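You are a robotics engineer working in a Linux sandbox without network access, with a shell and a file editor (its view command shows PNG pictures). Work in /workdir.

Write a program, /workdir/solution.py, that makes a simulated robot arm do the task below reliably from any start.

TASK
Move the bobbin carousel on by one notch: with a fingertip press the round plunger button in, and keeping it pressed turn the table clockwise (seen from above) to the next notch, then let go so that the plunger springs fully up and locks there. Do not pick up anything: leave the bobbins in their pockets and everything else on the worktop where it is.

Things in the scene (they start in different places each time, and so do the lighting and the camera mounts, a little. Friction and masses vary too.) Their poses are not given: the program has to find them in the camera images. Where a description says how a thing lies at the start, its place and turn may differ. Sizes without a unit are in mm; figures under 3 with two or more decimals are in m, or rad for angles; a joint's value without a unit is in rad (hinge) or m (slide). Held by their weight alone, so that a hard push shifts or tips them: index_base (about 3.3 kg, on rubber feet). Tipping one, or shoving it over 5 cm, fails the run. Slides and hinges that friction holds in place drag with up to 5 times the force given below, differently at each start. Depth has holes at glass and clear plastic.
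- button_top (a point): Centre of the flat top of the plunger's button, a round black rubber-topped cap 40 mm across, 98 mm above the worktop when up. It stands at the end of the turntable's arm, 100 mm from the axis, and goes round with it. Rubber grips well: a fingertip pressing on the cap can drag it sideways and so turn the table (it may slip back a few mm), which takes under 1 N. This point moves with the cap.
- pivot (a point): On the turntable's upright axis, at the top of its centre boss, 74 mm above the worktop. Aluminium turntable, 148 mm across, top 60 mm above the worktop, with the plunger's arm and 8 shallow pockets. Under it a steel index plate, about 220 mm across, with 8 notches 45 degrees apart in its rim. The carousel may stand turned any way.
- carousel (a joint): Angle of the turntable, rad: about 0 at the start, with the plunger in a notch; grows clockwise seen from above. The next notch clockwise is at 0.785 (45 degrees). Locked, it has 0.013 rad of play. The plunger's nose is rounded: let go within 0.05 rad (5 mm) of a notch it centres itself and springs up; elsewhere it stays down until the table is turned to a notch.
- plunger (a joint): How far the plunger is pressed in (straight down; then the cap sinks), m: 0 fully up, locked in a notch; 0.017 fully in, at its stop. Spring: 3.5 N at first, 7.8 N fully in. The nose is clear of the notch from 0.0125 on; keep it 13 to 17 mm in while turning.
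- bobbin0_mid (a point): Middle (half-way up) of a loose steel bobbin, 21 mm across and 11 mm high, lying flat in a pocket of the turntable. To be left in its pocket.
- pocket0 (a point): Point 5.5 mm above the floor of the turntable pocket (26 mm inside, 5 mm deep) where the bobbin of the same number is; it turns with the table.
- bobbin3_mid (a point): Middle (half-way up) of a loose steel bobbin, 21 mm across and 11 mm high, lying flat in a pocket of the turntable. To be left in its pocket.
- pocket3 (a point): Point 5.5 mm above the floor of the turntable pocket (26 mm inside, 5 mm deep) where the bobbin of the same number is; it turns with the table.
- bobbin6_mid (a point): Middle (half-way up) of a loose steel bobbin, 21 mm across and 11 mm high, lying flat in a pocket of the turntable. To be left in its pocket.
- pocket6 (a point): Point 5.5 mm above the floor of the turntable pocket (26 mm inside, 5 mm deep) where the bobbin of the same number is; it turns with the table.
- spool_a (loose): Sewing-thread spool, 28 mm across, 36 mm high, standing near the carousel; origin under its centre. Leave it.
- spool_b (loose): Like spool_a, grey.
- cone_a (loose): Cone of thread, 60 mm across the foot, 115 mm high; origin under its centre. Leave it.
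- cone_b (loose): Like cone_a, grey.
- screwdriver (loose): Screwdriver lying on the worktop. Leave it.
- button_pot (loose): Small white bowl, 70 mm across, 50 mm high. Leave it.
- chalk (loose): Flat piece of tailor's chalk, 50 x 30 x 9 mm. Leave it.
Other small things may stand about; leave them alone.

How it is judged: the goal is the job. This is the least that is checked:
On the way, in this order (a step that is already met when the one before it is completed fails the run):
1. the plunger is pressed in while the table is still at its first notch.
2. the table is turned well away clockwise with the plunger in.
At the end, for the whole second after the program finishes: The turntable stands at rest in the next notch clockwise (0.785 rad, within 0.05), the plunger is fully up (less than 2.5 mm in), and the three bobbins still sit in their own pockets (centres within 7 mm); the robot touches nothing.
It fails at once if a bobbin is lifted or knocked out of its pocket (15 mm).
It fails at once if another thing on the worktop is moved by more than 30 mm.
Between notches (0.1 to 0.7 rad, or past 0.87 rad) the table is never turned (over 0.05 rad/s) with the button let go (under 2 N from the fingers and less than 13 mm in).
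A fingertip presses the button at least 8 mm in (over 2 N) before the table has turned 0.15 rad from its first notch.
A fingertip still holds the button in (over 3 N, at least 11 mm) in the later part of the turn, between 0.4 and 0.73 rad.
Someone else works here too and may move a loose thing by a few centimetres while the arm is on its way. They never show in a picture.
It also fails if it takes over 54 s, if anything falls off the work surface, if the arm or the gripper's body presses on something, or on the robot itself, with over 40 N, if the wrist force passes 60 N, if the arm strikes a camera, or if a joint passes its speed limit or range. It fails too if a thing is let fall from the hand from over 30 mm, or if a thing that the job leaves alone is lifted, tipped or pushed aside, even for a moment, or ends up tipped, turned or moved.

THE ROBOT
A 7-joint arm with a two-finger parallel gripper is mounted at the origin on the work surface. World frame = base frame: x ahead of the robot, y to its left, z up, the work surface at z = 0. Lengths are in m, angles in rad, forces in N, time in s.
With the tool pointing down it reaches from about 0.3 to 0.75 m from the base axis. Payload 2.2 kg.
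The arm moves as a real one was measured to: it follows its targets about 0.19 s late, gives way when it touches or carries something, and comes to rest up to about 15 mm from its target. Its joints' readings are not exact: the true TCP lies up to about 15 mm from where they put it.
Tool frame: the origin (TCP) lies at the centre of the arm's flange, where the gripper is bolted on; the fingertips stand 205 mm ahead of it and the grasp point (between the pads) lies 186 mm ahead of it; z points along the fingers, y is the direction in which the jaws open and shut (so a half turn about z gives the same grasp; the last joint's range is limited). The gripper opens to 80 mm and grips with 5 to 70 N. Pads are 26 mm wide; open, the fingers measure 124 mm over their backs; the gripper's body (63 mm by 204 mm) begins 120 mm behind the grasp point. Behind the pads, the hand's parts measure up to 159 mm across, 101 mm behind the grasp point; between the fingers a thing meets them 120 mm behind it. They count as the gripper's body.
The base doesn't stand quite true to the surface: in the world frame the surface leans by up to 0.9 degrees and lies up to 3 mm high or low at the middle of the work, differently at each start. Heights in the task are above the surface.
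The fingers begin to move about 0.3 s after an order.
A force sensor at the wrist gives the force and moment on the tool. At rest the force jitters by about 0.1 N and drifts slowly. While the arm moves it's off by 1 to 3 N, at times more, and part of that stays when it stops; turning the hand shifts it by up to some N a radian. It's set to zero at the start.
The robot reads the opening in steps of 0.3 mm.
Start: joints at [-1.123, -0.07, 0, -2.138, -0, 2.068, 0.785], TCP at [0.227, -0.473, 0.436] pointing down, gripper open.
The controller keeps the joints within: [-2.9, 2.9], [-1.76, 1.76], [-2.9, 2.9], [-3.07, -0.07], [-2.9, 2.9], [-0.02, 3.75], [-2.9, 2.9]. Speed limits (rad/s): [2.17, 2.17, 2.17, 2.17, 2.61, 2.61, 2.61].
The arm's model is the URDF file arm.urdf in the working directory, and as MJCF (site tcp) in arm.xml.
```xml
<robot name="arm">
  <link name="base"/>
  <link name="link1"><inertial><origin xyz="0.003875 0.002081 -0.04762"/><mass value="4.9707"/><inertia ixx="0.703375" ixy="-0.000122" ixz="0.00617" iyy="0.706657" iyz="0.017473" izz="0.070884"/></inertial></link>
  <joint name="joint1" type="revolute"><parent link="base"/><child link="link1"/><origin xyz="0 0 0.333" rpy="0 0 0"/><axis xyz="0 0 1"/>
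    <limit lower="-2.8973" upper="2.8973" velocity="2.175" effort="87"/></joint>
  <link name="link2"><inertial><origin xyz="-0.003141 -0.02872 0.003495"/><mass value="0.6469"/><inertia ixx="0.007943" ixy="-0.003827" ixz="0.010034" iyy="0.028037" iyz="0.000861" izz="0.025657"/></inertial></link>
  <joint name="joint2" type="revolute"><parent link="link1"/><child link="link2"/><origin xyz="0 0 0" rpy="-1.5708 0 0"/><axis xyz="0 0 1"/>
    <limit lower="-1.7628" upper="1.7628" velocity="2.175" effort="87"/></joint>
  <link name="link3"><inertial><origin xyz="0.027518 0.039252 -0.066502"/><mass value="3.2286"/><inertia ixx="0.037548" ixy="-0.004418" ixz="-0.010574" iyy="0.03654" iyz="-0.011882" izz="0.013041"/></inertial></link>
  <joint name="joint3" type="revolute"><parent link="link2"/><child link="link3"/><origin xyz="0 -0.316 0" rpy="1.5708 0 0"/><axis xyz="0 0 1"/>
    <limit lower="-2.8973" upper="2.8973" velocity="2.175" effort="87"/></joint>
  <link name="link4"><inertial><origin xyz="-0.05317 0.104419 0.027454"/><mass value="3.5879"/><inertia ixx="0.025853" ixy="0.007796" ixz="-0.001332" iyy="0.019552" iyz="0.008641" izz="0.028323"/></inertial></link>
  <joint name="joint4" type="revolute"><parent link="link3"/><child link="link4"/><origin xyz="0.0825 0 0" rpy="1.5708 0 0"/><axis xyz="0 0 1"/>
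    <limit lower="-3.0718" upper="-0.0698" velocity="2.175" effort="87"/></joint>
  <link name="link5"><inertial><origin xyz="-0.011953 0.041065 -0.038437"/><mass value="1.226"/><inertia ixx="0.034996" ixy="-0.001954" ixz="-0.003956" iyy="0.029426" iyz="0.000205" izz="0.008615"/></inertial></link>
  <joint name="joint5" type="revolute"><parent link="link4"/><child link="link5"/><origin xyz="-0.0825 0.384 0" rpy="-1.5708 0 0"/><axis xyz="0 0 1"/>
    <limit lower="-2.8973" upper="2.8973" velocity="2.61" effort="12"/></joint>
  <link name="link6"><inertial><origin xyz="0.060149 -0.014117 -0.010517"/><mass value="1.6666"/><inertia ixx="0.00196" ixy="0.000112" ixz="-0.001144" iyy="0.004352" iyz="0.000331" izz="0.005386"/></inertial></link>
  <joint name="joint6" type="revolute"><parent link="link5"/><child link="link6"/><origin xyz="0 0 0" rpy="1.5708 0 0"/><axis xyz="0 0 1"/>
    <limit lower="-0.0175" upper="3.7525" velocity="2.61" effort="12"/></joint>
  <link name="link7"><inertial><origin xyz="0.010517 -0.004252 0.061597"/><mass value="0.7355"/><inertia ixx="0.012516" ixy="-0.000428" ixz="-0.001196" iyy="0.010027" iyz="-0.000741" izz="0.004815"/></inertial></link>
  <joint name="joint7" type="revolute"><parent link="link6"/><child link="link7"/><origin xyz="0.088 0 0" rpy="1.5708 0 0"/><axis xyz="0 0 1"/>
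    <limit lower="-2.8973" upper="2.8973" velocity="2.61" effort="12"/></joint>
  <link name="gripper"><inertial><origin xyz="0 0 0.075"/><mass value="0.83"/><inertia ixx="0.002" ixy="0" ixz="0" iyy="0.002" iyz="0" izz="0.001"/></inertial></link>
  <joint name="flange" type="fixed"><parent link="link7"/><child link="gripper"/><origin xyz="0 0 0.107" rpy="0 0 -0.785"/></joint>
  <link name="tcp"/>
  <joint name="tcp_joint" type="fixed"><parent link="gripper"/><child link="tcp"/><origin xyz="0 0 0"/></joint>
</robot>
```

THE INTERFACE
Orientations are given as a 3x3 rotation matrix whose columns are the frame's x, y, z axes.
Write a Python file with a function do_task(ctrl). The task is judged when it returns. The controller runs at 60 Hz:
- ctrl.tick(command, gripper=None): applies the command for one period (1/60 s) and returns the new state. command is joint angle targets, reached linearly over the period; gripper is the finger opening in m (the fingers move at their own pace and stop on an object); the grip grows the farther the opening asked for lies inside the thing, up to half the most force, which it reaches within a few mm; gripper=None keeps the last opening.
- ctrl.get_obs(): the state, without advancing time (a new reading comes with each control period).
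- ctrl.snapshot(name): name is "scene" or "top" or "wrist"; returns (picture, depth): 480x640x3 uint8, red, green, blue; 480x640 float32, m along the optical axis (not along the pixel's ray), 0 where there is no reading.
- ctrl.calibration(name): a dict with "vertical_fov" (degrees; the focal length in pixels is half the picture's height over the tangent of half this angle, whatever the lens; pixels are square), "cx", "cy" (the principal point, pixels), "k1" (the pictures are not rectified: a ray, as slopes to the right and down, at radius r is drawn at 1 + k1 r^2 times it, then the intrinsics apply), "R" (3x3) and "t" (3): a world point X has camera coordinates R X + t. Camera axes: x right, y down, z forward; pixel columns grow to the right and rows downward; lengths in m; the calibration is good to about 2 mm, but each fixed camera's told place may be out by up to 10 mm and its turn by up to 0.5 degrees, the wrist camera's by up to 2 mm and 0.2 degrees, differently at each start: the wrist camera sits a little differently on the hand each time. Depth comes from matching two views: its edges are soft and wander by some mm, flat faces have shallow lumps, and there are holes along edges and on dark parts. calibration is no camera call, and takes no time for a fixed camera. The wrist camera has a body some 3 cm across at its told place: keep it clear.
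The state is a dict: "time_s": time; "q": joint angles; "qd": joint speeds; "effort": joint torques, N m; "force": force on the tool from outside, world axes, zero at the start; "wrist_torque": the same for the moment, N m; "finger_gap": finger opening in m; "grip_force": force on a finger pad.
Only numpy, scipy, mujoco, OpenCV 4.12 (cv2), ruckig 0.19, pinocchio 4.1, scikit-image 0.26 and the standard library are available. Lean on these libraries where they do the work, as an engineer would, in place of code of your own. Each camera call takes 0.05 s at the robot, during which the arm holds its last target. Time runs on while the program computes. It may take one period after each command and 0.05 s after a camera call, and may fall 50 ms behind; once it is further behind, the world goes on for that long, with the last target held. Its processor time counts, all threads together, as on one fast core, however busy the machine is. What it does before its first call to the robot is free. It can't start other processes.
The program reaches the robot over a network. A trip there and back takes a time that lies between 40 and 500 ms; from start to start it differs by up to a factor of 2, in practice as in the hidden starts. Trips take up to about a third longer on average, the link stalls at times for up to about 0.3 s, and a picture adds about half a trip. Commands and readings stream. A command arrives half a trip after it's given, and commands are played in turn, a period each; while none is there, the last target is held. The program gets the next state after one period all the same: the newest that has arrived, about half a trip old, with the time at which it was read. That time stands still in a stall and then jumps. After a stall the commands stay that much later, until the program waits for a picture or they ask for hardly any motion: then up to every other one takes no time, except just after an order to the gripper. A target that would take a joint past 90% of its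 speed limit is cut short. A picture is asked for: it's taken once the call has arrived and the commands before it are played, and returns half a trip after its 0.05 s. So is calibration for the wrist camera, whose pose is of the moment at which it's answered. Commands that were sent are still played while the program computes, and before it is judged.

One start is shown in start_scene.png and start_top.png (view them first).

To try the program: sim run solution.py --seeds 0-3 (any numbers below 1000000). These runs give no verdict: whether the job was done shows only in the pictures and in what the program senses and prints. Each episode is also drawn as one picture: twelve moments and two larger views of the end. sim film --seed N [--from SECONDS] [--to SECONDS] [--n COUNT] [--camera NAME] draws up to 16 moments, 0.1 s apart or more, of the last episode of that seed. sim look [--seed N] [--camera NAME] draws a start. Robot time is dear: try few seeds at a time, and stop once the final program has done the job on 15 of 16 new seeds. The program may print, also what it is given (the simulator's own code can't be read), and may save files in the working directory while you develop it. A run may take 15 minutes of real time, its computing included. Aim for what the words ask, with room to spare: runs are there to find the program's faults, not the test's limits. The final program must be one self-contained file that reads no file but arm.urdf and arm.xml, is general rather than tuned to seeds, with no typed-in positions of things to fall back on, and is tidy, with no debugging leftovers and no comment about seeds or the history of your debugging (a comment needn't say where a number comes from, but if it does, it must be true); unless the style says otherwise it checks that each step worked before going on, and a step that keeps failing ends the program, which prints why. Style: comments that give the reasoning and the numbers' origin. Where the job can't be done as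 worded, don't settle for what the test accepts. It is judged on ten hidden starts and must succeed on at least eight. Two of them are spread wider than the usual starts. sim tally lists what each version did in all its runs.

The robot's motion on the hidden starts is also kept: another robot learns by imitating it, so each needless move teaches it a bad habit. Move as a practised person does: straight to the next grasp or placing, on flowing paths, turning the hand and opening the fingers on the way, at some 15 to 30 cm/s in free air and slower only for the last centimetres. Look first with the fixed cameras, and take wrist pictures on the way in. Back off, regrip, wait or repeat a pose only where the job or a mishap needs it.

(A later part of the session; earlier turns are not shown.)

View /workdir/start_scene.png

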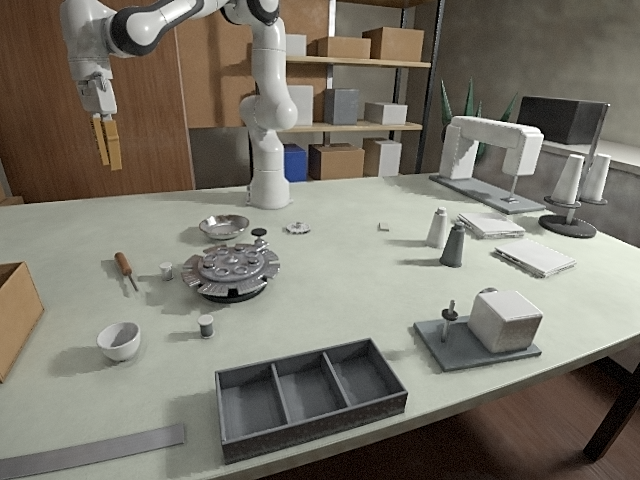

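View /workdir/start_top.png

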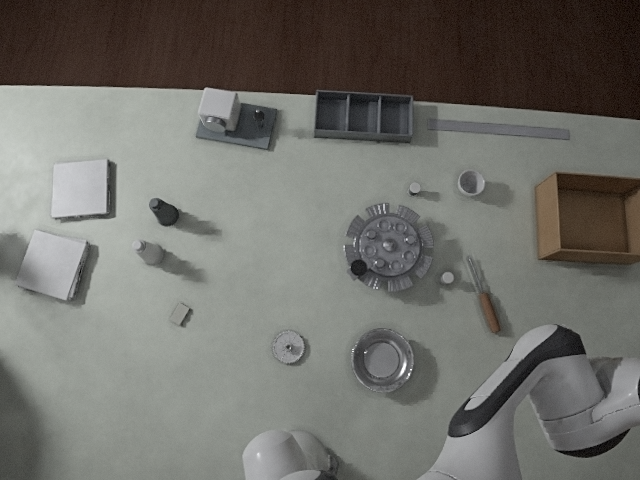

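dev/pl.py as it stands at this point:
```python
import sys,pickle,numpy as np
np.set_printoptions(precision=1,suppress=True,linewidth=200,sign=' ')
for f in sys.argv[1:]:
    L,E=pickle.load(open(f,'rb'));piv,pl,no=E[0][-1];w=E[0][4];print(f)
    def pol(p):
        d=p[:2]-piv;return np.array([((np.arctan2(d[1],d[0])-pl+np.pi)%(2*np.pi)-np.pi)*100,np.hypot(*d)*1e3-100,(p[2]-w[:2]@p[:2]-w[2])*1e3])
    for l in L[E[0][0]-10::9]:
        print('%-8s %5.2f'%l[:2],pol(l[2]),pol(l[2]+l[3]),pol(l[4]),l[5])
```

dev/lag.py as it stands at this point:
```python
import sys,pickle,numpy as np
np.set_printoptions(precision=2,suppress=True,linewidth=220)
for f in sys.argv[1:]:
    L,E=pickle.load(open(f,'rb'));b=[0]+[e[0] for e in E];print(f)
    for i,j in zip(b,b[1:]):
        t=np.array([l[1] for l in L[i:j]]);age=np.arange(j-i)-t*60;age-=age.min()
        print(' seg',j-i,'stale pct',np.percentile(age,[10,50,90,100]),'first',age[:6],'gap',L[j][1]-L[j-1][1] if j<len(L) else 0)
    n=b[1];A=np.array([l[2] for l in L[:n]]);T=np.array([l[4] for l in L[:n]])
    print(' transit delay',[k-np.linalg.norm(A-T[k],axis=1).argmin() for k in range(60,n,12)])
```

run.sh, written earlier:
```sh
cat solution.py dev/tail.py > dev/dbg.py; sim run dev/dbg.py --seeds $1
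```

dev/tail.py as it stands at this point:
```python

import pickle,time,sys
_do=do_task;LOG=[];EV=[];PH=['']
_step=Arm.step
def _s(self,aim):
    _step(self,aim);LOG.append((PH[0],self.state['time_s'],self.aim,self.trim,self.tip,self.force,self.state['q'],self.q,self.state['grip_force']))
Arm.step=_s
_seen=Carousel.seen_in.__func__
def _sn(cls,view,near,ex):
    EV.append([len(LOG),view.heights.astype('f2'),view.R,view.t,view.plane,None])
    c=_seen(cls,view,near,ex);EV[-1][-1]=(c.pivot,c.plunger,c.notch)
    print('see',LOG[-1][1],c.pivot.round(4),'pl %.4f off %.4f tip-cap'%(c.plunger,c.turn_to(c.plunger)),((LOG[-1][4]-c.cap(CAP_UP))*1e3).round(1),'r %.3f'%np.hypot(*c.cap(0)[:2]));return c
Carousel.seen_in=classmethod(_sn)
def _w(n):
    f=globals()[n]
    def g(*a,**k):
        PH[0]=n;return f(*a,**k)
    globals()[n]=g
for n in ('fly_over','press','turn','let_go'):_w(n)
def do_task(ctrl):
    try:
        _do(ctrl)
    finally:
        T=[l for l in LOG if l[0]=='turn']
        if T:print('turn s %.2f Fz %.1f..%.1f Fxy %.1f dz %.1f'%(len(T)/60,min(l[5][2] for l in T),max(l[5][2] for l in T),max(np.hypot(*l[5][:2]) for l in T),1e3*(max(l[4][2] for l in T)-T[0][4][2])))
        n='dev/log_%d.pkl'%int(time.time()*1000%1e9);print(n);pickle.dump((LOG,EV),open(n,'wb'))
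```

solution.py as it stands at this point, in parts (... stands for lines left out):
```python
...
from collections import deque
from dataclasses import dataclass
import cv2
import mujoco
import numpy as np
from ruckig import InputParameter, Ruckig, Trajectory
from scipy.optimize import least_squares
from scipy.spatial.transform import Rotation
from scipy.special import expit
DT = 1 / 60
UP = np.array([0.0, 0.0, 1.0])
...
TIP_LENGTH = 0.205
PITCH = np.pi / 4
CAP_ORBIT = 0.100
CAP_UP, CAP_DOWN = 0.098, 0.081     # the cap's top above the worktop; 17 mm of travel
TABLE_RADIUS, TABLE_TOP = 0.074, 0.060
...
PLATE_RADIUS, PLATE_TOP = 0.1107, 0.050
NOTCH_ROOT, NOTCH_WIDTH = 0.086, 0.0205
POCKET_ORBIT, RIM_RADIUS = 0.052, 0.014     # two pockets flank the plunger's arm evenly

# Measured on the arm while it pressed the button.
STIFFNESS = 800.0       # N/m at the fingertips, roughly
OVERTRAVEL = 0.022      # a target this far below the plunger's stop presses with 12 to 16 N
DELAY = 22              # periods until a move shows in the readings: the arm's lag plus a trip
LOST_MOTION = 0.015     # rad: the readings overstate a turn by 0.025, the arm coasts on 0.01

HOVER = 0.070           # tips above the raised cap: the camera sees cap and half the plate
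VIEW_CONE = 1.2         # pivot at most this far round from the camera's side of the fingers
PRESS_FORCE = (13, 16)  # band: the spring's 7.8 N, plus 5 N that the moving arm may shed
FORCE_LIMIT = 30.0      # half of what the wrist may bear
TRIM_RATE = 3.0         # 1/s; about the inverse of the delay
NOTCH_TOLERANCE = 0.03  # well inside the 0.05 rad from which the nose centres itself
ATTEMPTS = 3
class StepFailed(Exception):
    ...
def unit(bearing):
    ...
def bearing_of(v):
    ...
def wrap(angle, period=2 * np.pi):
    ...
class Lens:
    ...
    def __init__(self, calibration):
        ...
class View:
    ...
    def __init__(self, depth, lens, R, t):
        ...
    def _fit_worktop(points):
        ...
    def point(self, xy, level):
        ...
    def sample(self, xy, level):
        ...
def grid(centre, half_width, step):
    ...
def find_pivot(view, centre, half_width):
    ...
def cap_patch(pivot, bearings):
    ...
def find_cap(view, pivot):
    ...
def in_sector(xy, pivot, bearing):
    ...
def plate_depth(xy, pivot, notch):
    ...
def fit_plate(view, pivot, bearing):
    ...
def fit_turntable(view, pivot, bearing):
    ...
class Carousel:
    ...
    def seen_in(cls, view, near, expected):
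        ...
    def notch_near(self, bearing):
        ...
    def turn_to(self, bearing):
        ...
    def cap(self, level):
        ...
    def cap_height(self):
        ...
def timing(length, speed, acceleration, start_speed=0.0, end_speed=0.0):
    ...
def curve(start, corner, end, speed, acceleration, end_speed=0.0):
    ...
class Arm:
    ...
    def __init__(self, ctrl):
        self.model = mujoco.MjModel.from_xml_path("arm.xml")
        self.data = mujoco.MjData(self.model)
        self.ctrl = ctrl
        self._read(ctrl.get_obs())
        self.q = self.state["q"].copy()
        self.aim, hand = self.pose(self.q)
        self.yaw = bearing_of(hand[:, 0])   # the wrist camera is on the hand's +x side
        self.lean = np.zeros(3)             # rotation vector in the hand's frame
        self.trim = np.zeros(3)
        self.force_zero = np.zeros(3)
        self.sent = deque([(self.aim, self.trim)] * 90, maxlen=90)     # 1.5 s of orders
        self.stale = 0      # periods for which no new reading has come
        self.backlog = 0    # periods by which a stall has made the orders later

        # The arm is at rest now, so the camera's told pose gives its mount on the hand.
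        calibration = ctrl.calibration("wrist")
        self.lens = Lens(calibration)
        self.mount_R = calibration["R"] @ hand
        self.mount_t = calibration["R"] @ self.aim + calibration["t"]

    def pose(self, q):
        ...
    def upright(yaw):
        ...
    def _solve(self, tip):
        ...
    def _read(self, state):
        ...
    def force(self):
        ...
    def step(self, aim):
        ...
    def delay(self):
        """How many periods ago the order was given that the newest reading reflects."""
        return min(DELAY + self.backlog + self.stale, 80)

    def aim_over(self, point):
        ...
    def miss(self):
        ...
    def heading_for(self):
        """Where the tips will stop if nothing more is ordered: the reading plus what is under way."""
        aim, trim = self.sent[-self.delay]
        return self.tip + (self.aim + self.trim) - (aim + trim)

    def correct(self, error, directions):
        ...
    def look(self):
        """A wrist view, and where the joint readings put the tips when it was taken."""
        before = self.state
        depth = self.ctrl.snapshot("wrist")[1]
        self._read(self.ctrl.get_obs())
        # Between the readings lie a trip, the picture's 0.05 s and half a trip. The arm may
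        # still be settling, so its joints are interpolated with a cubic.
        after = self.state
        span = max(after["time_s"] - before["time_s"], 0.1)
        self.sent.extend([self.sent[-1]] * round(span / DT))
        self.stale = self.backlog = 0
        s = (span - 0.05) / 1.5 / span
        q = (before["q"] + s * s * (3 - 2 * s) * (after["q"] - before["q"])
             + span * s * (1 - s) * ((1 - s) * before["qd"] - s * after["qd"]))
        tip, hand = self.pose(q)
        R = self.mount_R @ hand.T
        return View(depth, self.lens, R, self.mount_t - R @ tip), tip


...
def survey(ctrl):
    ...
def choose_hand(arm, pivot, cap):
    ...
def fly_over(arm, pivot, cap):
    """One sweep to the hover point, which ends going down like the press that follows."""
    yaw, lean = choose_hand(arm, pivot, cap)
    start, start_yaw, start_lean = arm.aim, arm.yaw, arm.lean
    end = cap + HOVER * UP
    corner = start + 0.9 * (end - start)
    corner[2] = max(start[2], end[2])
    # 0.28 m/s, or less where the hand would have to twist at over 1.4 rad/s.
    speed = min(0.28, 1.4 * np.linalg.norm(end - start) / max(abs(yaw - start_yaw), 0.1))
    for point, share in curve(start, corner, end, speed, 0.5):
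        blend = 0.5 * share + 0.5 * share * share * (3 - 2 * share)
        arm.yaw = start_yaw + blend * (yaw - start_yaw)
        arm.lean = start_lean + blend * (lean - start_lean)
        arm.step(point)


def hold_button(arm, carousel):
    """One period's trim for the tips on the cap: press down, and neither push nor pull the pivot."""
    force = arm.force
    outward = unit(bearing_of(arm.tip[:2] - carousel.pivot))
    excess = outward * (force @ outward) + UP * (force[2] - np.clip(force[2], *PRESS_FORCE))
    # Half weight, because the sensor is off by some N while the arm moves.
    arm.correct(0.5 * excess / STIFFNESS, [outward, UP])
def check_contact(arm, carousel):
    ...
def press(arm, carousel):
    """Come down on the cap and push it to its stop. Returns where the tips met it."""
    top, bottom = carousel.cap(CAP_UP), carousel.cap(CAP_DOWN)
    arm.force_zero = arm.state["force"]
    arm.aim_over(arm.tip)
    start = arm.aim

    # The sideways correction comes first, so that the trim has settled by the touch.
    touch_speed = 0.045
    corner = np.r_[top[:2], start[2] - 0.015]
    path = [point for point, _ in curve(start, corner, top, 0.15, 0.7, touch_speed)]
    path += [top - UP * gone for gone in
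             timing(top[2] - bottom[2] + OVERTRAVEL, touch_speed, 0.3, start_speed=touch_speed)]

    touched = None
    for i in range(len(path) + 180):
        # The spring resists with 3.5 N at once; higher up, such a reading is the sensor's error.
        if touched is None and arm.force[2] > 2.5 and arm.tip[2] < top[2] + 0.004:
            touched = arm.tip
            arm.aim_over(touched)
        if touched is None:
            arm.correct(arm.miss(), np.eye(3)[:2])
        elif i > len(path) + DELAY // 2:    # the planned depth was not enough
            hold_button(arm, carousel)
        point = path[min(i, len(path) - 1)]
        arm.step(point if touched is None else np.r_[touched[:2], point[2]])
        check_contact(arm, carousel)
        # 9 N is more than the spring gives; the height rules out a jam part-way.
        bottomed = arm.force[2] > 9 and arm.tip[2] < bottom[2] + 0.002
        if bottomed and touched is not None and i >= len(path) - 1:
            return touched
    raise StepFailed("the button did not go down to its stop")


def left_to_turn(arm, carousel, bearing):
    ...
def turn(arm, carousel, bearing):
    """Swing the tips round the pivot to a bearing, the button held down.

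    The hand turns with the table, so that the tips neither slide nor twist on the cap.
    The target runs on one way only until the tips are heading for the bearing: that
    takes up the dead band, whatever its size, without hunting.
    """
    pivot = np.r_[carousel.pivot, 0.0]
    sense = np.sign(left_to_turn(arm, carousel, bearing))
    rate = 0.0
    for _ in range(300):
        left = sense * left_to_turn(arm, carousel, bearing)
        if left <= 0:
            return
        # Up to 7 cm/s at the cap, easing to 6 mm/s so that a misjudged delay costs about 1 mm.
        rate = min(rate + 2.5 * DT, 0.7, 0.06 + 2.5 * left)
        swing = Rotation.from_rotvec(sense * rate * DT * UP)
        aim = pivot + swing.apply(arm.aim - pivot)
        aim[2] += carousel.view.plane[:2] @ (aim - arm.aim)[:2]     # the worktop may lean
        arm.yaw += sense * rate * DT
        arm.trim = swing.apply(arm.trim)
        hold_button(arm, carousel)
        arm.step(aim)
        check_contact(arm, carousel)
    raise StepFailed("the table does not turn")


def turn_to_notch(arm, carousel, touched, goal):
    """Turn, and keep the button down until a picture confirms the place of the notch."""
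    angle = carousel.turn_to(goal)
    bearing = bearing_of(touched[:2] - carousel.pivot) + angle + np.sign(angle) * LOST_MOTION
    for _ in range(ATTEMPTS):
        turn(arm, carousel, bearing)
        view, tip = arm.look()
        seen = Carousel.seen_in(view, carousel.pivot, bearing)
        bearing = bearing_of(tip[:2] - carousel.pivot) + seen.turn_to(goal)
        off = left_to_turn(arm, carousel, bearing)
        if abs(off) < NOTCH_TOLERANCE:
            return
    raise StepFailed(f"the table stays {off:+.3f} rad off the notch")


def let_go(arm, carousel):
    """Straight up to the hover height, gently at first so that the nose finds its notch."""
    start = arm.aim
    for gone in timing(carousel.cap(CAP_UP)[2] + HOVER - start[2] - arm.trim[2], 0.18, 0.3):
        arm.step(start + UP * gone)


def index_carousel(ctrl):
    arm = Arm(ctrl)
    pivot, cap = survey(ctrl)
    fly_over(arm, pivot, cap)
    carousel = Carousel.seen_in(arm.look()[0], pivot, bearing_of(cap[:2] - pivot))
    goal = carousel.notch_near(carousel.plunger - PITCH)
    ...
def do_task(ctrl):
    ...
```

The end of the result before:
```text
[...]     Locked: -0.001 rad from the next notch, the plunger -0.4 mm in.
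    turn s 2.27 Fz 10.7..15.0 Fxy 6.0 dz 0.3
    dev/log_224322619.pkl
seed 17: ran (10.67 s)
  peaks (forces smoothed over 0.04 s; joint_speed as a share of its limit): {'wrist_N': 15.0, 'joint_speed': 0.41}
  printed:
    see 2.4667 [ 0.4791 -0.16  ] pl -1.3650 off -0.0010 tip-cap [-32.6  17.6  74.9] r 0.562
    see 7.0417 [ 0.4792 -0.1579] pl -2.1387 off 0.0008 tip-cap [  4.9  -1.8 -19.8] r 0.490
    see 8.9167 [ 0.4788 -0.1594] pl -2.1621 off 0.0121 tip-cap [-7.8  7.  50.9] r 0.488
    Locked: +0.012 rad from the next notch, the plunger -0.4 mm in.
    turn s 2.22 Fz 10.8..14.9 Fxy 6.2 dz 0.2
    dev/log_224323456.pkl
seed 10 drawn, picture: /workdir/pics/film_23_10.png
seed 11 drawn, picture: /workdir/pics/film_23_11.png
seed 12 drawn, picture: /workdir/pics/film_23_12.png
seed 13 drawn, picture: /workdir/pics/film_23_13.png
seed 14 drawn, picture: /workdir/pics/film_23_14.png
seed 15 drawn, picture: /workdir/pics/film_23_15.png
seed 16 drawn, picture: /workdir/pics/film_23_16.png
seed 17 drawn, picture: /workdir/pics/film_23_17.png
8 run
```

```bash
cd /workdir; python3 dev/pl.py dev/log_224324019.pkl dev/log_224329153.pkl dev/log_224308617.pkl dev/log_224307128.pkl | grep -v -e fly_over | awk '!/let_go/ || (++n%3==1)'; python3 dev/lag.py dev/log_2243*.pkl | sed 's/np.int64//g;s/first.*gap/gap/'
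```

View /workdir/pics/film_23_15.png

```text
dev/log_224324019.pkl
press     3.85 [ -2.3  23.6 162.8] [ -7.3  15.7 162.6] [ -3.1  24.1 161.4] [ 0.  -0.6  0.4]
press     4.00 [ -1.5  14.2 153.9] [ -6.6   6.8 153.7] [ -3.4  23.6 162. ] [-0.2 -0.5  0.8]
press     4.14 [ -0.5   4.6 134.5] [ -5.8  -2.7 134.3] [ -3.4  23.4 161.9] [-0.7 -0.6  0.9]
press     4.31 [ -0.1   0.7 113.6] [ -5.1  -6.8 113.4] [ -3.4  19.2 158.2] [-0.  -0.8  1.4]
press     4.44 [ -0.    0.  101.2] [ -4.6  -7.5 101. ] [ -3.   12.1 146.5] [ 0.5  0.6  0.8]
press     4.61 [  0.    0.   94.2] [-4.2 -7.5 94. ] [ -1.9   4.4 122.5] [-0.4 -1.4  1. ]
press     4.76 [  0.    0.   87.4] [-3.9 -7.8 87.2] [ -1.7   1.5 103.5] [ 0.5 -0.5  0.3]
press     4.91 [-2.1  0.7 80.7] [-3.5 -8.  80.4] [-2.2  0.7 94.3] [-1.6 -0.2  3.5]
press     5.05 [-2.1  0.7 73.9] [-3.5 -8.  73.7] [-2.3  0.5 93.3] [-2.3 -0.3  4.7]
press     5.19 [-2.1  0.7 67.1] [-3.5 -8.  66.9] [-2.3  0.5 91.2] [-2.5 -0.4  5.6]
press     5.34 [-2.1  0.7 61.1] [-3.5 -8.  60.8] [-2.3  0.4 86.1] [-2.9 -0.2  5.8]
press     5.48 [-2.1  0.7 59.1] [-3.5 -8.  58.8] [-2.4  0.4 80.7] [-3.9 -0.2  7.5]
turn      5.66 [-3.2  0.7 59. ] [-4.6 -7.2 58.8] [-2.7  0.3 77.8] [-5.8  1.  13.9]
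turn      5.81 [-9.4  0.7 59. ] [-10.8  -6.2  58.9] [-2.8  0.3 77.8] [-5.7  1.  13.9]
turn      5.96 [-19.8   0.7  59. ] [-21.   -5.5  58.9] [-3.   0.3 77.8] [-5.7  1.  13.6]
turn      6.10 [-30.3   0.7  59. ] [-31.4  -5.   58.8] [-5.   0.5 78. ] [-3.7  0.8 11.4]
turn      6.25 [-40.8   0.7  59. ] [-41.8  -4.8  58.3] [-11.7   0.8  78.1] [-2.4  0.5 10.2]
turn      6.40 [-51.3   0.7  59. ] [-52.1  -4.3  58. ] [-21.7   0.8  78.1] [-3.   0.4 11.2]
turn      6.55 [-61.8   0.7  59. ] [-62.5  -3.9  58. ] [-33.1   0.9  78.1] [-2.9  1.6 12.3]
turn      6.69 [-70.2   0.7  59. ] [-70.8  -3.5  58. ] [-44.2   0.9  78.1] [-3.   2.3 12.5]
turn      6.86 [-75.5   0.7  59. ] [-76.   -3.   57.6] [-57.4   1.   78.1] [-3.7  0.9 11. ]
turn      7.01 [-78.4   0.7  59. ] [-78.9  -2.5  57.4] [-68.2   1.1  78.1] [-3.3  2.3 11.7]
turn      7.16 [-80.1   0.7  59. ] [-80.5  -2.1  57.4] [-75.7   1.1  78. ] [-1.8  1.6 12.5]
turn      7.58 [-79.    0.7  59. ] [-79.4  -1.6  57.3] [-83.6   1.1  78. ] [-2.4  2.2 12.2]
turn      7.72 [-77.4   0.7  59. ] [-77.8  -1.3  57.3] [-83.8   1.2  78. ] [-2.3  1.9 12. ]
turn      7.88 [-76.3   0.7  59. ] [-76.7  -1.1  57.1] [-83.8   1.2  78. ] [-2.4  1.4 12.2]
turn      8.02 [-75.3   0.7  59. ] [-75.7  -0.9  57. ] [-83.8   1.3  78. ] [-2.   1.3 12.4]
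turn      8.17 [-74.1   0.7  59. ] [-74.6  -0.6  57. ] [-83.8   1.3  78. ] [-2.   1.6 12.4]
turn      8.30 [-72.9   0.7  59. ] [-73.4  -0.4  56.9] [-83.8   1.3  78. ] [-2.1  1.1 12.6]
turn      8.47 [-71.7   0.7  59. ] [-72.2  -0.1  56.9] [-83.8   1.2  78. ] [-2.2  1.4 12.8]
turn      8.62 [-70.6   0.7  59. ] [-71.1   0.1  56.9] [-83.7   1.3  77.9] [-1.8  1.3 12.9]
turn      8.74 [-69.4   0.7  59. ] [-70.    0.3  56.9] [-83.7   1.3  77.9] [-1.4  1.4 13.6]
turn      8.93 [-68.3   0.7  59. ] [-68.9   0.5  56.9] [-83.6   1.3  77.8] [-1.9  1.4 14.2]
turn      9.07 [-67.2   0.7  59. ] [-67.9   0.8  56.9] [-83.5   1.3  77.7] [-2.1  1.6 14.6]
turn      9.22 [-66.1   0.7  59. ] [-66.8   1.   56.9] [-83.3   1.3  77.7] [-1.6  1.2 15.2]
let_go    9.67 [-65.3   0.7  59. ] [-66.    1.2  56.9] [-80.3   1.6  77.7] [-0.6 -0.6 15.1]
let_go   10.12 [-65.3   0.7  79.6] [-66.    1.2  77.5] [-79.6   1.6  77.9] [-0.9 -0.9 13.5]
let_go   10.58 [-65.3   0.7 143.3] [-66.    1.2 141.2] [-75.    1.6  92.8] [ 2.9  1.3  4.3]
let_go   11.03 [-65.3   0.7 169.7] [-66.    1.2 167.6] [-68.7   2.7 146.9] [ 0.5 -0.3  1.8]
dev/log_224329153.pkl
press     4.28 [ -5.8  15.3 159.2] [ -6.5   5.5 159.1] [ -6.4  16.1 159.1] [ 0.   0.1  0.1]
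press     4.44 [ -3.3   8.1 148.5] [ -3.7  -1.4 148.4] [ -6.4  15.7 159.4] [ 0.2 -0.1  0.1]
press     4.58 [ -0.9   2.1 127.7] [ -1.1  -7.3 127.5] [ -6.4  15.7 159.5] [-0.  -0.1  0. ]
press     4.73 [ -0.1   0.2 108.3] [  0.1  -9.3 108.2] [ -6.3  13.6 157.8] [ 1.2  0.3  0.6]
press     4.83 [-0.   0.  98.8] [ 0.6 -9.5 98.6] [ -5.7  10.  152.4] [ 0.7  0.   0.8]
press     5.03 [  0.   0.  92.] [ 1.6 -9.7 91.8] [ -4.    2.6 128.6] [ 1.7  0.1  1.5]
press     5.17 [  0.    0.   85.2] [ 2.3 -9.6 85. ] [ -3.3  -0.3 108.6] [ 1.6 -0.3 -0. ]
press     5.33 [-2.8 -1.7 78.4] [ 2.8 -9.1 78.2] [-2.8 -1.7 95.4] [-0.1 -0.1  2.6]
press     5.47 [-2.8 -1.7 71.6] [ 2.8 -9.1 71.4] [-2.7 -1.8 93. ] [-1.8 -0.2  3.9]
press     5.64 [-2.8 -1.7 64.8] [ 2.8 -9.1 64.7] [-2.7 -1.9 91.4] [-2.   0.2  4.4]
press     5.78 [-2.8 -1.7 59.8] [ 2.8 -9.1 59.7] [-2.5 -1.9 87.1] [-2.3 -0.4  5.6]
press     5.92 [-2.8 -1.7 59. ] [ 2.8 -9.1 58.9] [-2.4 -2.  81.3] [-2.5 -1.2  6.3]
turn      6.09 [-3.2 -1.7 59. ] [ 2.3 -8.7 58.9] [-2.4 -2.1 77. ] [-5.4 -1.3 15.5]
turn      6.23 [-8.2 -1.7 59. ] [-2.7 -7.6 58.9] [-2.1 -2.2 77.2] [-5.4 -1.4 14.5]
turn      6.39 [-18.1  -1.7  59. ] [-12.5  -7.1  58.9] [-2.1 -2.2 77.1] [-5.4 -1.4 14.4]
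turn      6.54 [-28.6  -1.7  59. ] [-23.   -6.9  58.9] [-2.1 -2.1 77.1] [-5.2 -1.1 14.7]
turn      6.57 [-39.1  -1.7  59. ] [-33.5  -6.8  58.9] [-2.1 -2.1 77.1] [-5.4 -0.9 14.7]
turn      6.84 [-49.6  -1.7  59. ] [-44.   -6.8  58.9] [-9.5 -2.4 77.1] [-4.8 -1.2 15. ]
turn      6.99 [-60.1  -1.7  59. ] [-54.5  -6.9  58.9] [-16.9  -2.6  77.2] [-4.7 -0.7 14.4]
turn      7.11 [-70.3  -1.7  59. ] [-64.7  -6.9  59. ] [-19.2  -2.7  77.3] [-3.4 -1.4 13.9]
turn      7.26 [-79.   -1.7  59. ] [-73.6  -7.2  58.8] [-25.2  -2.8  77.6] [-2.1 -1.3 11. ]
turn      7.44 [-85.3  -1.7  59. ] [-80.1  -7.6  58.4] [-38.   -2.9  77.7] [-0.4  0.1 10.6]
turn      7.57 [-89.2  -1.7  59. ] [-84.2  -7.9  58.1] [-46.8  -3.1  77.8] [-1.4 -0.5 10.7]
turn      7.72 [-91.9  -1.7  59. ] [-86.8  -7.8  57.8] [-57.7  -3.4  77.9] [-1.5 -0.6 10.3]
turn      7.88 [-93.6  -1.7  59. ] [-88.5  -7.6  57.9] [-67.6  -3.7  78. ] [-1.  -0.6 11.1]
turn      8.62 [-92.6  -1.7  59. ] [-87.5  -7.   57.9] [-88.7  -4.2  78. ] [-3.3  2.  13. ]
turn      8.68 [-90.3  -1.7  59. ] [-85.1  -6.6  57.9] [-88.8  -4.2  78. ] [-3.4  1.9 12.8]
turn      8.93 [-88.6  -1.7  59. ] [-83.5  -6.3  57.8] [-88.9  -4.2  78. ] [-3.2  1.7 12.8]
turn      9.07 [-87.4  -1.7  59. ] [-82.3  -5.8  57.8] [-88.9  -4.2  78.1] [-3.1  1.7 12.7]
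turn      9.18 [-86.1  -1.7  59. ] [-81.   -5.4  57.8] [-88.9  -4.1  78. ] [-2.9  1.7 12.8]
turn      9.98 [-85.   -1.7  59. ] [-79.9  -5.3  57.8] [-88.9  -4.1  78. ] [-2.7  1.9 13.1]
turn     10.14 [-82.9  -1.7  59. ] [-78.   -4.5  57.8] [-88.9  -4.1  78. ] [-3.1  1.7 13.4]
turn     10.29 [-81.4  -1.7  59. ] [-76.5  -4.   57.8] [-88.9  -4.1  78. ] [-2.9  1.9 13.4]
turn     10.44 [-80.2  -1.7  59. ] [-75.3  -3.6  57.8] [-88.8  -4.   77.9] [-2.5  1.9 13.7]
turn     10.57 [-78.8  -1.7  59. ] [-74.1  -3.2  57.8] [-88.7  -4.   77.9] [-2.2  2.  14.1]
turn     10.74 [-77.5  -1.7  59. ] [-72.8  -2.8  57.8] [-88.7  -3.9  77.8] [-2.   1.3 14.6]
turn     10.88 [-76.2  -1.7  59. ] [-71.6  -2.5  57.8] [-88.3  -3.9  77.8] [-2.   1.4 14.7]
let_go   11.80 [-75.4  -1.7  67.5] [-70.7  -2.3  66.4] [-82.6  -3.8  77.7] [-1.5  1.  14.7]
let_go   12.26 [-75.4  -1.7 124.1] [-70.7  -2.3 122.9] [-82.2  -3.9  79.3] [-0.3  0.8  6.5]
let_go   12.71 [-75.4  -1.7 166.9] [-70.7  -2.3 165.8] [-75.2  -1.9 122.1] [ 1.6  0.1 -0.5]
dev/log_224308617.pkl
press     4.12 [-25.   -2.9 151.4] [-16.7  -9.1 151.2] [-25.8  -3.9 150.1] [-0.5  0.1  0.1]
press     4.28 [-14.8  -2.5 143. ] [ -6.4  -7.4 142.8] [-25.4  -4.4 150.7] [-0.4  0.1  0.1]
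press     4.42 [ -3.9  -0.9 124.5] [  4.6  -4.7 124.3] [-25.3  -4.4 150.7] [-0.3  0.2 -0. ]
press     4.58 [ -0.4  -0.1 106.8] [  8.3  -3.4 106.5] [-23.7  -3.8 149.7] [-0.7  0.3  0.5]
press     4.71 [-0.  0. 98.] [ 8.7 -3.1 97.8] [-18.1  -3.5 144.7] [-0.1  0.3  0.9]
press     4.88 [-0.   0.  91.2] [ 9.4 -2.9 90.9] [ -7.6  -1.4 126.2] [-0.   0.2  1.2]
press     5.03 [-0.   0.  84.4] [10.2 -3.  84.1] [ -2.7   0.4 104.9] [-0.1  0.2 -0.2]
press     5.18 [-0.   0.  77.6] [10.4 -3.1 77.3] [-1.5 -0.  93.5] [-1.1  0.4 -0.4]
press     5.33 [-0.9 -0.4 70.9] [10.4 -2.9 70.5] [-0.9 -0.4 89.5] [-1.7 -0.1  3.1]
press     5.47 [-0.9 -0.4 64.1] [10.4 -2.9 63.8] [-0.6 -0.5 89. ] [-2.6 -0.8  4.1]
press     5.62 [-0.9 -0.4 59.6] [10.4 -2.9 59.3] [ 0.4 -0.5 85.8] [-2.3 -1.1  3.8]
press     5.78 [-0.9 -0.4 59. ] [10.4 -2.9 58.7] [ 1.6 -0.6 80.1] [-2.1 -0.5  6.1]
press     5.92 [-0.9 -0.4 59. ] [10.4 -2.9 58.7] [ 2.7 -0.6 75.3] [-2.4 -1.2  7. ]
turn      6.08 [-1.  -0.4 59. ] [10.3 -2.6 57.7] [ 3.5 -0.6 72.3] [-2.4 -1.4  9.6]
turn      6.23 [-4.7 -0.4 59. ] [ 6.5 -2.3 57.2] [ 4.1 -0.6 72.5] [-2.5 -1.2  8.5]
turn      6.34 [-13.8  -0.4  59. ] [-2.6 -2.3 56.8] [ 4.2 -0.6 72.5] [-2.4 -1.2  8.4]
turn      6.52 [-24.3  -0.4  59. ] [-13.2  -2.8  56.1] [ 4.3 -0.6 72.5] [-2.1 -1.   8.5]
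turn      6.65 [-34.8  -0.4  59. ] [-23.7  -3.1  56. ] [ 4.2 -0.6 72. ] [-2.7 -2.2 13. ]
turn      6.80 [-45.3  -0.4  59. ] [-34.4  -3.5  56.2] [ 3.8 -0.7 72. ] [-0.6 -1.4 12.3]
turn      6.97 [-55.8  -0.4  59. ] [-45.1  -3.9  56.1] [-2.1 -1.  72. ] [-0.4 -2.3 12.4]
turn      7.12 [-66.3  -0.4  59. ] [-55.6  -4.   56. ] [-12.6  -1.1  72.2] [-2.7 -3.6 12.8]
turn      7.27 [-76.8  -0.4  59. ] [-66.   -3.8  56. ] [-24.   -1.   72.3] [-4.4 -4.  12.9]
turn      7.43 [-86.   -0.4  59. ] [-75.2  -3.8  56. ] [-36.6  -0.8  72.4] [-2.5 -5.2 14.2]
turn      7.58 [-92.2  -0.4  59. ] [-81.5  -3.9  56. ] [-47.6  -0.6  72.5] [-3.3 -3.6 14.7]
turn      7.67 [-96.8  -0.4  59. ] [-85.9  -3.7  56. ] [-54.4  -0.4  72.6] [-3.8 -3.6 13.4]
turn      7.88 [-99.3  -0.4  59. ] [-88.3  -3.3  56. ] [-68.5   0.   72.8] [-3.5 -2.5 12.9]
let_go    8.60 [-99.7  -0.4  62.9] [-88.7  -3.1  59.9] [-84.    0.7  73. ] [-4.4 -1.6 13.5]
let_go    9.04 [-99.7  -0.4 112.3] [-88.7  -3.1 109.3] [-84.    0.5  73.7] [-3.1 -0.8  7.6]
let_go    9.50 [-99.7  -0.4 166.9] [-88.7  -3.1 163.9] [-84.5  -2.7 107.1] [ 0.2  1.   0.9]
dev/log_224307128.pkl
press     3.32 [-15.  -16.5 161.6] [ -3.4 -15.5 161.5] [-15.  -17.8 160.5] [-0.  -0.1 -0.1]
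press     3.45 [ -8.1  -9.8 152.2] [  2.1  -8.2 152.1] [-14.3 -17.9 161.1] [ 0.6 -0.1  0. ]
press     3.61 [ -2.3  -3.  132.3] [  6.7  -0.9 132.2] [-14.1 -17.4 160.9] [ 0.5  0.2  0.1]
press     3.73 [ -0.3  -0.4 111.7] [   8.3    2.1  111.7] [-11.7 -14.8 158. ] [-0.3  1.   1.2]
press     3.91 [ -0.   -0.  100.3] [   8.5    2.6  100.3] [ -5.2  -7.6 142.2] [-0.1 -0.4  1.3]
press     4.07 [-0.   0.  93.5] [  8.4   2.6  93.4] [ -0.6  -2.1 119. ] [-0.3 -1.2 -1.1]
press     4.17 [-0.   0.  86.7] [  8.2   2.8  86.6] [  0.9  -0.9 105.2] [ 0.9  0.2 -1.9]
press     4.35 [ 2.1 -0.8 79.9] [  7.8   2.9  79.8] [ 2.2 -0.8 93.9] [-0.8 -0.2  2.6]
press     4.50 [ 2.1 -0.8 73.1] [  7.8   2.9  73. ] [ 3.1 -0.8 93.4] [-0.6  0.2  3.7]
press     4.66 [ 2.1 -0.8 66.3] [  7.8   2.9  66.2] [ 3.3 -0.7 90.9] [-1.   1.1  3.9]
press     4.82 [ 2.1 -0.8 60.6] [  7.8   2.9  60.5] [ 3.9 -0.7 85.5] [-1.   0.9  5.7]
press     4.95 [ 2.1 -0.8 59. ] [  7.8   2.9  58.9] [ 4.6 -0.6 81.1] [-0.7  1.6  6.3]
turn      5.11 [ 1.9 -0.8 59. ] [  7.6   2.8  58.8] [ 5.8 -0.5 77.2] [-0.8  2.  12.2]
turn      5.26 [-2.4 -0.8 59. ] [  3.2   2.3  58.3] [ 7.1 -0.5 77.5] [-0.9  2.3  9.6]
turn      5.41 [-12.   -0.8  59. ] [-6.4  1.8 57.8] [ 7.1 -0.5 77.5] [-0.8  2.2  9.8]
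turn      5.56 [-22.5  -0.8  59. ] [-17.    1.3  57.8] [ 7.3 -0.5 77.1] [-0.6  2.1 13.5]
turn      5.70 [-33.   -0.8  59. ] [-27.6   0.7  57.9] [ 6.6 -0.6 77.1] [  1.4   1.7  12.7]
turn      5.86 [-43.5  -0.8  59. ] [-38.2   0.5  57.8] [ 0.6 -1.1 77.1] [ 0.7 -0.3 13.1]
turn      6.00 [-54.   -0.8  59. ] [-48.7   0.5  57.8] [-8.7 -1.2 77.2] [ 0.6 -0.2 14.3]
turn      6.13 [-64.5  -0.8  59. ] [-59.5  -0.   57.8] [-18.2  -1.1  77.2] [ 2.1 -0.  12.9]
turn      6.32 [-74.6  -0.8  59. ] [-69.7  -0.3  57.8] [-31.3  -1.3  77.4] [-0.2 -0.6 13.2]
turn      6.46 [-81.8  -0.8  59. ] [-76.9  -0.1  57.8] [-41.7  -1.5  77.5] [-0.2 -1.9 13.8]
turn      6.60 [-87.   -0.8  59. ] [-82.   -0.1  57.8] [-52.2  -1.5  77.6] [-1.  -2.2 13.5]
turn      6.76 [-90.   -0.8  59. ] [-84.9   0.3  57.8] [-62.5  -1.5  77.7] [-1.7 -2.8 13.5]
let_go    7.29 [-91.5  -0.8  59. ] [-86.4   0.4  57.8] [-76.   -1.3  77.9] [-1.3 -1.6 14.1]
let_go    7.74 [-91.5  -0.8  81.5] [-86.4   0.4  80.4] [-76.6  -1.3  78.1] [-0.8 -1.4 12.5]
let_go    8.19 [-91.5  -0.8 145.6] [-86.4   0.4 144.4] [-78.2  -1.2  93.1] [ 0.9  1.1  2.1]
let_go    8.64 [-91.5  -0.8 170. ] [-86.4   0.4 168.9] [-82.9   0.5 148.8] [ 1.4  0.3  1.2]
dev/log_224307128.pkl
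 seg 151 stale pct [0.  0.5 1.5 2.5] gap 0.2999999999999998
 seg 223 stale pct [0.  0.5 1.9 6. ] gap 0.4917000000000007
 seg 86 stale pct [0.  0.5 1.5 2.5] gap 0
 transit delay [(21), (20), (21), (21), (21), (21), (22), (22)]
dev/log_224308617.pkl
 seg 180 stale pct [ 0.    0.5   2.55 10.  ] gap 0.5333999999999999
 seg 237 stale pct [0.  0.5 2.5 4.5] gap 0.4417
 seg 87 stale pct [0.  0.5 1.  1.5] gap 0
 transit delay [(25), (26), (27), (26), (26), (26), (27), (27), (30), (35)]
dev/log_224309223.pkl
 seg 145 stale pct [0.  0.5 2.  8. ] gap 0.36660000000000004
 seg 263 stale pct [ 0.   0.5  2.5 15. ] gap 0.40829999999999966
 seg 21 stale pct [0.  0.5 2.5 2.5] gap 0.25839999999999996
 seg 86 stale pct [0.  0.5 1.5 2.5] gap 0
 transit delay [(26), (28), (26), (27), (27), (27), (28), (28)]
dev/log_224309463.pkl
 seg 136 stale pct [0.  0.5 2.  2.5] gap 0.2833000000000001
 seg 258 stale pct [ 0.   0.5  2.  12.5] gap 0.34999999999999964
 seg 86 stale pct [0.   0.5  1.25 2.5 ] gap 0
 transit delay [(22), (21), (20), (20), (21), (22), (22)]
dev/log_224322619.pkl
 seg 130 stale pct [0.  0.5 1.5 5.5] gap 0.3167
 seg 247 stale pct [0.5 0.5 2.  7. ] gap 0.375
 seg 86 stale pct [ 0.5  1.   2.  10. ] gap 0
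 transit delay [(24), (24), (23), (23), (24), (23)]
dev/log_224323456.pkl
 seg 124 stale pct [0.5 0.5 2.  3.5] gap 0.3833000000000002
 seg 252 stale pct [0.   0.5  2.45 9.  ] gap 0.4583000000000004
 seg 86 stale pct [0.5 1.  2.  5.5] gap 0
 transit delay [(24), (24), (23), (25), (24), (24)]
dev/log_224324019.pkl
 seg 187 stale pct [0.  0.5 1.  3. ] gap 0.2833000000000001
 seg 209 stale pct [0.  0.5 1.  2. ] gap 0.27500000000000036
 seg 114 stale pct [0.  0.5 1.5 4. ] gap 0.31670000000000087
 seg 86 stale pct [0.  0.  1.  1.5] gap 0
 transit delay [(22), (24), (22), (22), (22), (22), (22), (22), (23), (23), (24)]
dev/log_224329153.pkl
 seg 192 stale pct [0. 1. 2. 9.] gap 0.49999999999999956
 seg 228 stale pct [ 0.   0.5  2.  15.5] gap 0.6167000000000007
 seg 50 stale pct [ 0.   1.   8.5 11.5] gap 0.8082999999999991
 seg 62 stale pct [0.  0.  1.5 4. ] gap 0.5499999999999989
 seg 86 stale pct [0.  0.5 2.  3.5] gap 0
 transit delay [(28), (27), (28), (26), (28), (27), (27), (26), (26), (28), (33)]
```

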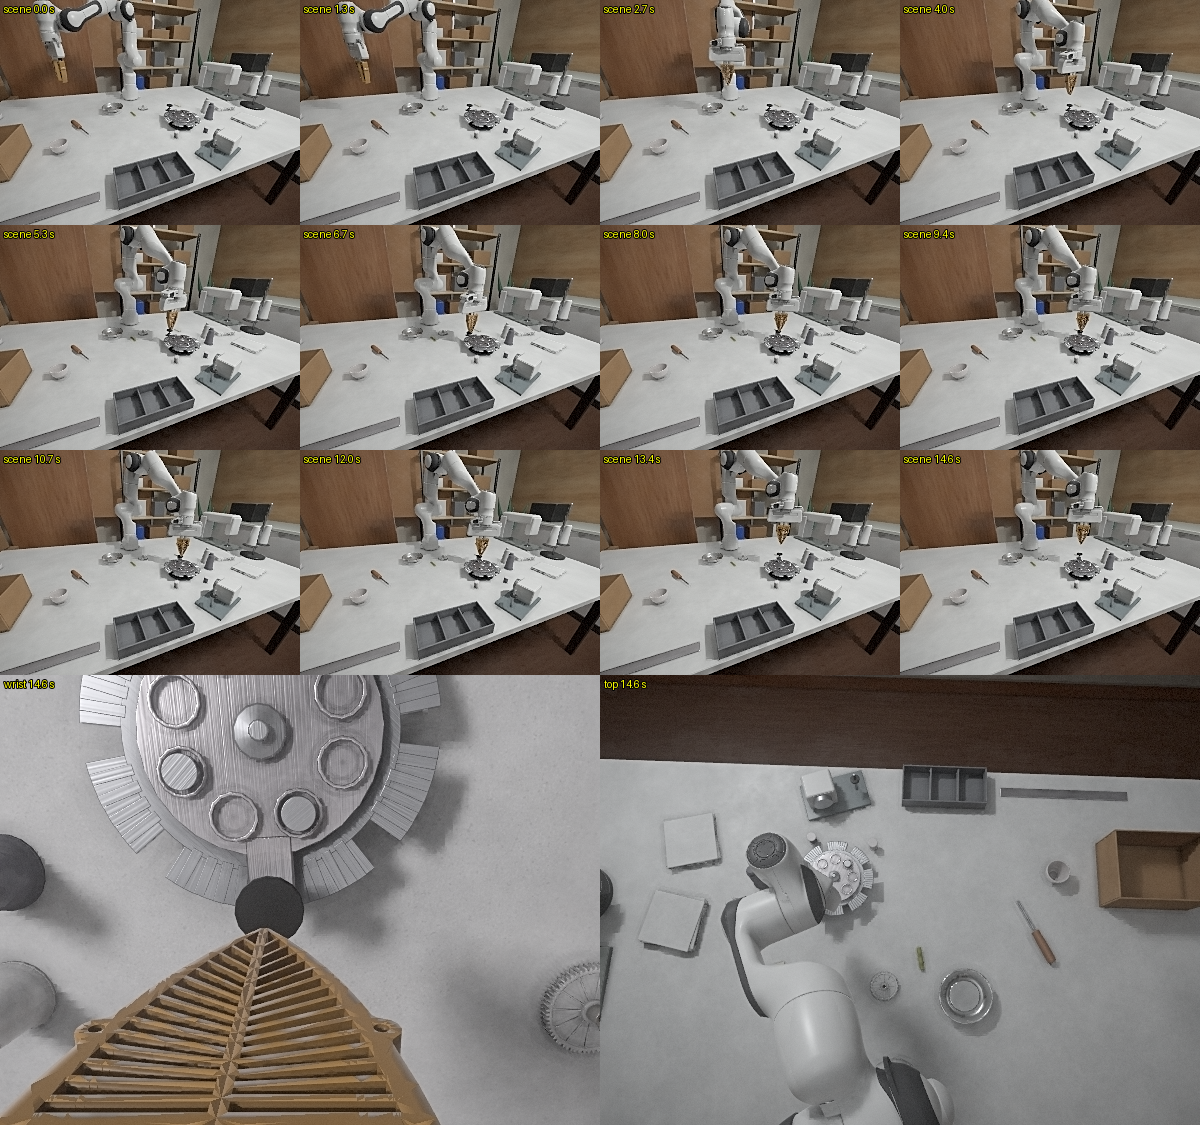

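```bash
cd /workdir; python3 - <<'E'
s=open('solution.py').read()
def rep(a,b):
    global s
    assert s.count(a)==1,a
    s=s.replace(a,b)
def between(a,b,new):
    global s
    i=s.index(a);j=s.index(b,i);s=s[:i]+new+s[j:]
between("DELAY = 22","\nHOVER",'''USUAL_DELAY = 22        # periods until a move shows in the readings: the arm's lag plus a trip
DRAG_DELAY = 4          # periods more while the tips drag the table
''')
rep('''        self.stale = 0      # periods for which no new reading has come
''','''        self.base_delay = USUAL_DELAY
        self.stale = 0      # periods for which no new reading has come
''')
rep('''        return min(DELAY + self.backlog + self.stale, 80)
''','''        return min(self.base_delay + self.backlog + self.stale, 80)

    def gauge_delay(self):
        """On a fast move, the age of the aim that the tips have just reached, less any stall."""
        distances = np.linalg.norm([aim - self.tip for aim, _ in self.sent], axis=1)
        return len(distances) - distances.argmin() - self.backlog - self.stale
''')
rep("aim, trim = self.sent[-self.delay]\n","aim, trim = self.sent[-self.delay - DRAG_DELAY]\n")
between("        # Between the readings lie","        q = (before",'''        # Between the two readings lie the stall's backlog, a trip, the picture's 0.05 s and
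        # half a trip. The arm may still be settling, so its joints are interpolated with a cubic.
        after = self.state
        span = max(after["time_s"] - before["time_s"], 0.1)
        late = min((self.backlog + self.stale) * DT, span - 0.1)
        s = (late + (span - late - 0.05) / 1.5) / span
        self.sent.extend([self.sent[-1]] * round((span - late) / DT))
        self.stale = self.backlog = 0
''')
rep('''    for point, share in curve(start, corner, end, speed, 0.5):
''','''    delays = []
    for point, share in curve(start, corner, end, speed, 0.5):
''')
rep('''        arm.step(point)

''','''        arm.step(point)
        if 0.5 < share < 0.9:
            delays.append(arm.gauge_delay())
    # The link differs from day to day, and this sweep is the one move fast enough to time it.
    arm.base_delay = int(np.clip(np.median(delays), 14, 50))
    # The lagging arm still makes 10 cm/s here, too fast to pose a picture; 0.13 s on, a third.
    for _ in range(8):
        arm.step(end)

''')
rep("len(path) + DELAY // 2:","len(path) + arm.delay // 2:")
rep("arm.tip[2] < bottom[2] + 0.002","arm.tip[2] < bottom[2] + 0.004")
rep("the height rules out a jam part-way","the height (13 mm in) rules out a jam part-way")
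rep('''bearing, the button held down.
''','''bearing, the button held down. Returns the sense.
''')
rep('''        if left <= 0:
            return
''','''        if left <= 0:
            return sense
''')
between("def turn_to_notch","def let_go",'''def turn_to_notch(arm, carousel, touched, goal):
    """Turn, and keep the button down until a picture has given the place of the notch.

    Over the swing the joint readings overstate the table's turn by up to 0.05 rad, so it
    usually ends a few mm short. That is the good side: going on is quick and exact, while
    going back has to cross the dead band.
    """
    bearing = bearing_of(touched[:2] - carousel.pivot) + carousel.turn_to(goal)
    for _ in range(ATTEMPTS):
        sense = turn(arm, carousel, bearing)
        view, tip = arm.look()
        seen = Carousel.seen_in(view, carousel.pivot, bearing)
        bearing = bearing_of(tip[:2] - carousel.pivot) + seen.turn_to(goal)
        left = sense * left_to_turn(arm, carousel, bearing)
        if 0 < left < 0.1:      # for a last centimetre the same way, the readings will do
            turn(arm, carousel, bearing)
            return
        if abs(left) < NOTCH_TOLERANCE:
            return
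    raise StepFailed(f"the table stays {abs(left):.3f} rad off the notch")


''')
rep("differs from day to day","differs from start to start")
open('solution.py','w').write(s)
t=open('dev/tail.py').read()
t=t.replace("        T=[l for","""        G=[l for l in LOG if l[0]=='let_go'];
        if G and len(EV)>2:
            piv=EV[0][-1][0];k=LOG.index(G[0]) if 0 else [i for i,l in enumerate(LOG) if l[0]=='let_go'][0]
            print('at release: true offset %.3f'%(REL[0]+wrap(REL[1]-bearing_of(LOG[k+20][4][:2]-piv))),'delay',ARM[0].base_delay)
        T=[l for""")
t=t.replace("def _w(n):","""REL=[0,0];ARM=[0];_look=Arm.look
def _l(self):
    v,tip=_look(self);ARM[0]=self
    if PH[0]=='turn':
        piv=EV[0][-1][0];c=_seen(Carousel,v,piv,0);REL[:]=c.turn_to(c.plunger),bearing_of(tip[:2]-piv)
    return v,tip
Arm.look=_l
def _w(n):""")
open('dev/tail.py','w').write(t)
E
sh dev/run.sh 10-15 | tee dev/out
```

```text
seed 10: ran (11.37 s)
  peaks (forces smoothed over 0.04 s; joint_speed as a share of its limit): {'wrist_N': 16.85, 'joint_speed': 0.32}
  printed:
    see 2.875 [ 0.6163 -0.0835] pl -2.3962 off 0.0027 tip-cap [-23.1   8.2  66.9] r 0.563
    see 7.475 [ 0.6194 -0.08  ] pl -3.1284 off -0.0511 tip-cap [ -0.3  -2.4 -18.4] r 0.526
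    see 9.7083 [ 0.6195 -0.0818] pl 3.1035 off 0.0010 tip-cap [-0.2  4.3 52.7] r 0.525
    Locked: +0.001 rad from the next notch, the plunger -0.2 mm in.
    at release: true offset -0.000 delay 20
    turn s 2.82 Fz 9.8..17.2 Fxy 5.8 dz 0.1
    dev/log_224410875.pkl
seed 11: ran (11.27 s)
  peaks (forces smoothed over 0.04 s; joint_speed as a share of its limit): {'wrist_N': 18.58, 'joint_speed': 0.33}
  printed:
    see 2.7833 [ 0.5328 -0.0978] pl -2.9271 off 0.0030 tip-cap [-22.    5.1  69.7] r 0.451
    see 7.3417 [ 0.5351 -0.0933] pl 2.6372 off -0.0608 tip-cap [ -1.3  -3.4 -18.5] r 0.450
    see 9.5833 [ 0.5351 -0.0955] pl 2.5651 off 0.0121 tip-cap [ 1.8  0.8 50.8] r 0.453
    Locked: +0.012 rad from the next notch, the plunger -0.0 mm in.
    at release: true offset -0.001 delay 19
    turn s 2.77 Fz 11.1..17.8 Fxy 7.3 dz 0.3
    dev/log_224412537.pkl
seed 12: ran (11.97 s)
  peaks (forces smoothed over 0.04 s; joint_speed as a share of its limit): {'wrist_N': 15.26, 'joint_speed': 0.31}
  printed:
    see 3.6083 [0.6489 0.1017] pl -2.0792 off 0.0003 tip-cap [-39.3  -2.2  72.4] r 0.600
    see 8.1417 [0.649  0.1044] pl -2.8406 off -0.0220 tip-cap [  0.4  -3.6 -21. ] r 0.559
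    see 10.2 [0.6495 0.1028] pl -2.8574 off -0.0077 tip-cap [ 1.5  4.6 49.8] r 0.559
    Locked: -0.008 rad from the next notch, the plunger -0.0 mm in.
    at release: true offset -0.005 delay 25
    turn s 2.28 Fz 9.8..16.4 Fxy 6.5 dz 0.3
    dev/log_224412033.pkl
seed 13: ran (10.79 s)
  peaks (forces smoothed over 0.04 s; joint_speed as a share of its limit): {'wrist_N': 14.71, 'joint_speed': 0.29}
  printed:
    see 3.0083 [ 0.576  -0.0399] pl -1.7510 off -0.0011 tip-cap [-13.   19.4  66.2] r 0.575
    see 6.7833 [ 0.575  -0.0366] pl -2.4436 off -0.0892 tip-cap [ 10.2 -10.5 -19.6] r 0.508
    see 9.1333 [ 0.5753 -0.0377] pl -2.5349 off -0.0054 tip-cap [-3.5  2.4 53.8] r 0.502
    Locked: -0.005 rad from the next notch, the plunger -0.3 mm in.
    at release: true offset -0.007 delay 21
    turn s 2.17 Fz 9.6..15.4 Fxy 3.6 dz 0.4
    dev/log_224409910.pkl
seed 14: ran (10.61 s)
  peaks (forces smoothed over 0.04 s; joint_speed as a share of its limit): {'wrist_N': 15.29, 'joint_speed': 0.32}
  printed:
    see 3.5583 [0.6036 0.075 ] pl 2.7803 off 0.0002 tip-cap [-26.    7.9  67.8] r 0.522
    see 7.2917 [0.603  0.0762] pl 2.0102 off -0.0107 tip-cap [ -1.5  -1.  -18.6] r 0.585
    see 9.0083 [0.6039 0.0743] pl 1.9864 off 0.0072 tip-cap [ 0.2  1.2 52.5] r 0.587
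    Locked: +0.007 rad from the next notch, the plunger -0.5 mm in.
    at release: true offset 0.013 delay 21
    turn s 1.62 Fz 9.6..15.9 Fxy 7.1 dz 0.8
    dev/log_224422834.pkl
seed 15: ran (12.67 s)
  peaks (forces smoothed over 0.04 s; joint_speed as a share of its limit): {'wrist_N': 16.61, 'joint_speed': 0.33}
  printed:
    see 3.7917 [0.5763 0.1903] pl -2.7293 off -0.0018 tip-cap [-26.1 -10.5  70.6] r 0.507
    see 8.1917 [0.5787 0.1926] pl 2.8029 off -0.0425 tip-cap [ -0.3  -4.9 -19.8] r 0.534
    see 10.7583 [0.5798 0.191 ] pl 2.7526 off 0.0124 tip-cap [ 4.3  3.9 26.4] r 0.538
    Locked: +0.012 rad from the next notch, the plunger -0.2 mm in.
    at release: true offset -0.018 delay 26
    turn s 2.48 Fz 9.9..16.8 Fxy 6.5 dz 1.3
    dev/log_224426681.pkl
seed 10 drawn, picture: /workdir/pics/film_29_10.png
seed 11 drawn, picture: /workdir/pics/film_29_11.png
seed 12 drawn, picture: /workdir/pics/film_29_12.png
seed 13 drawn, picture: /workdir/pics/film_29_13.png
seed 14 drawn, picture: /workdir/pics/film_29_14.png
seed 15 drawn, picture: /workdir/pics/film_29_15.png
6 run
```

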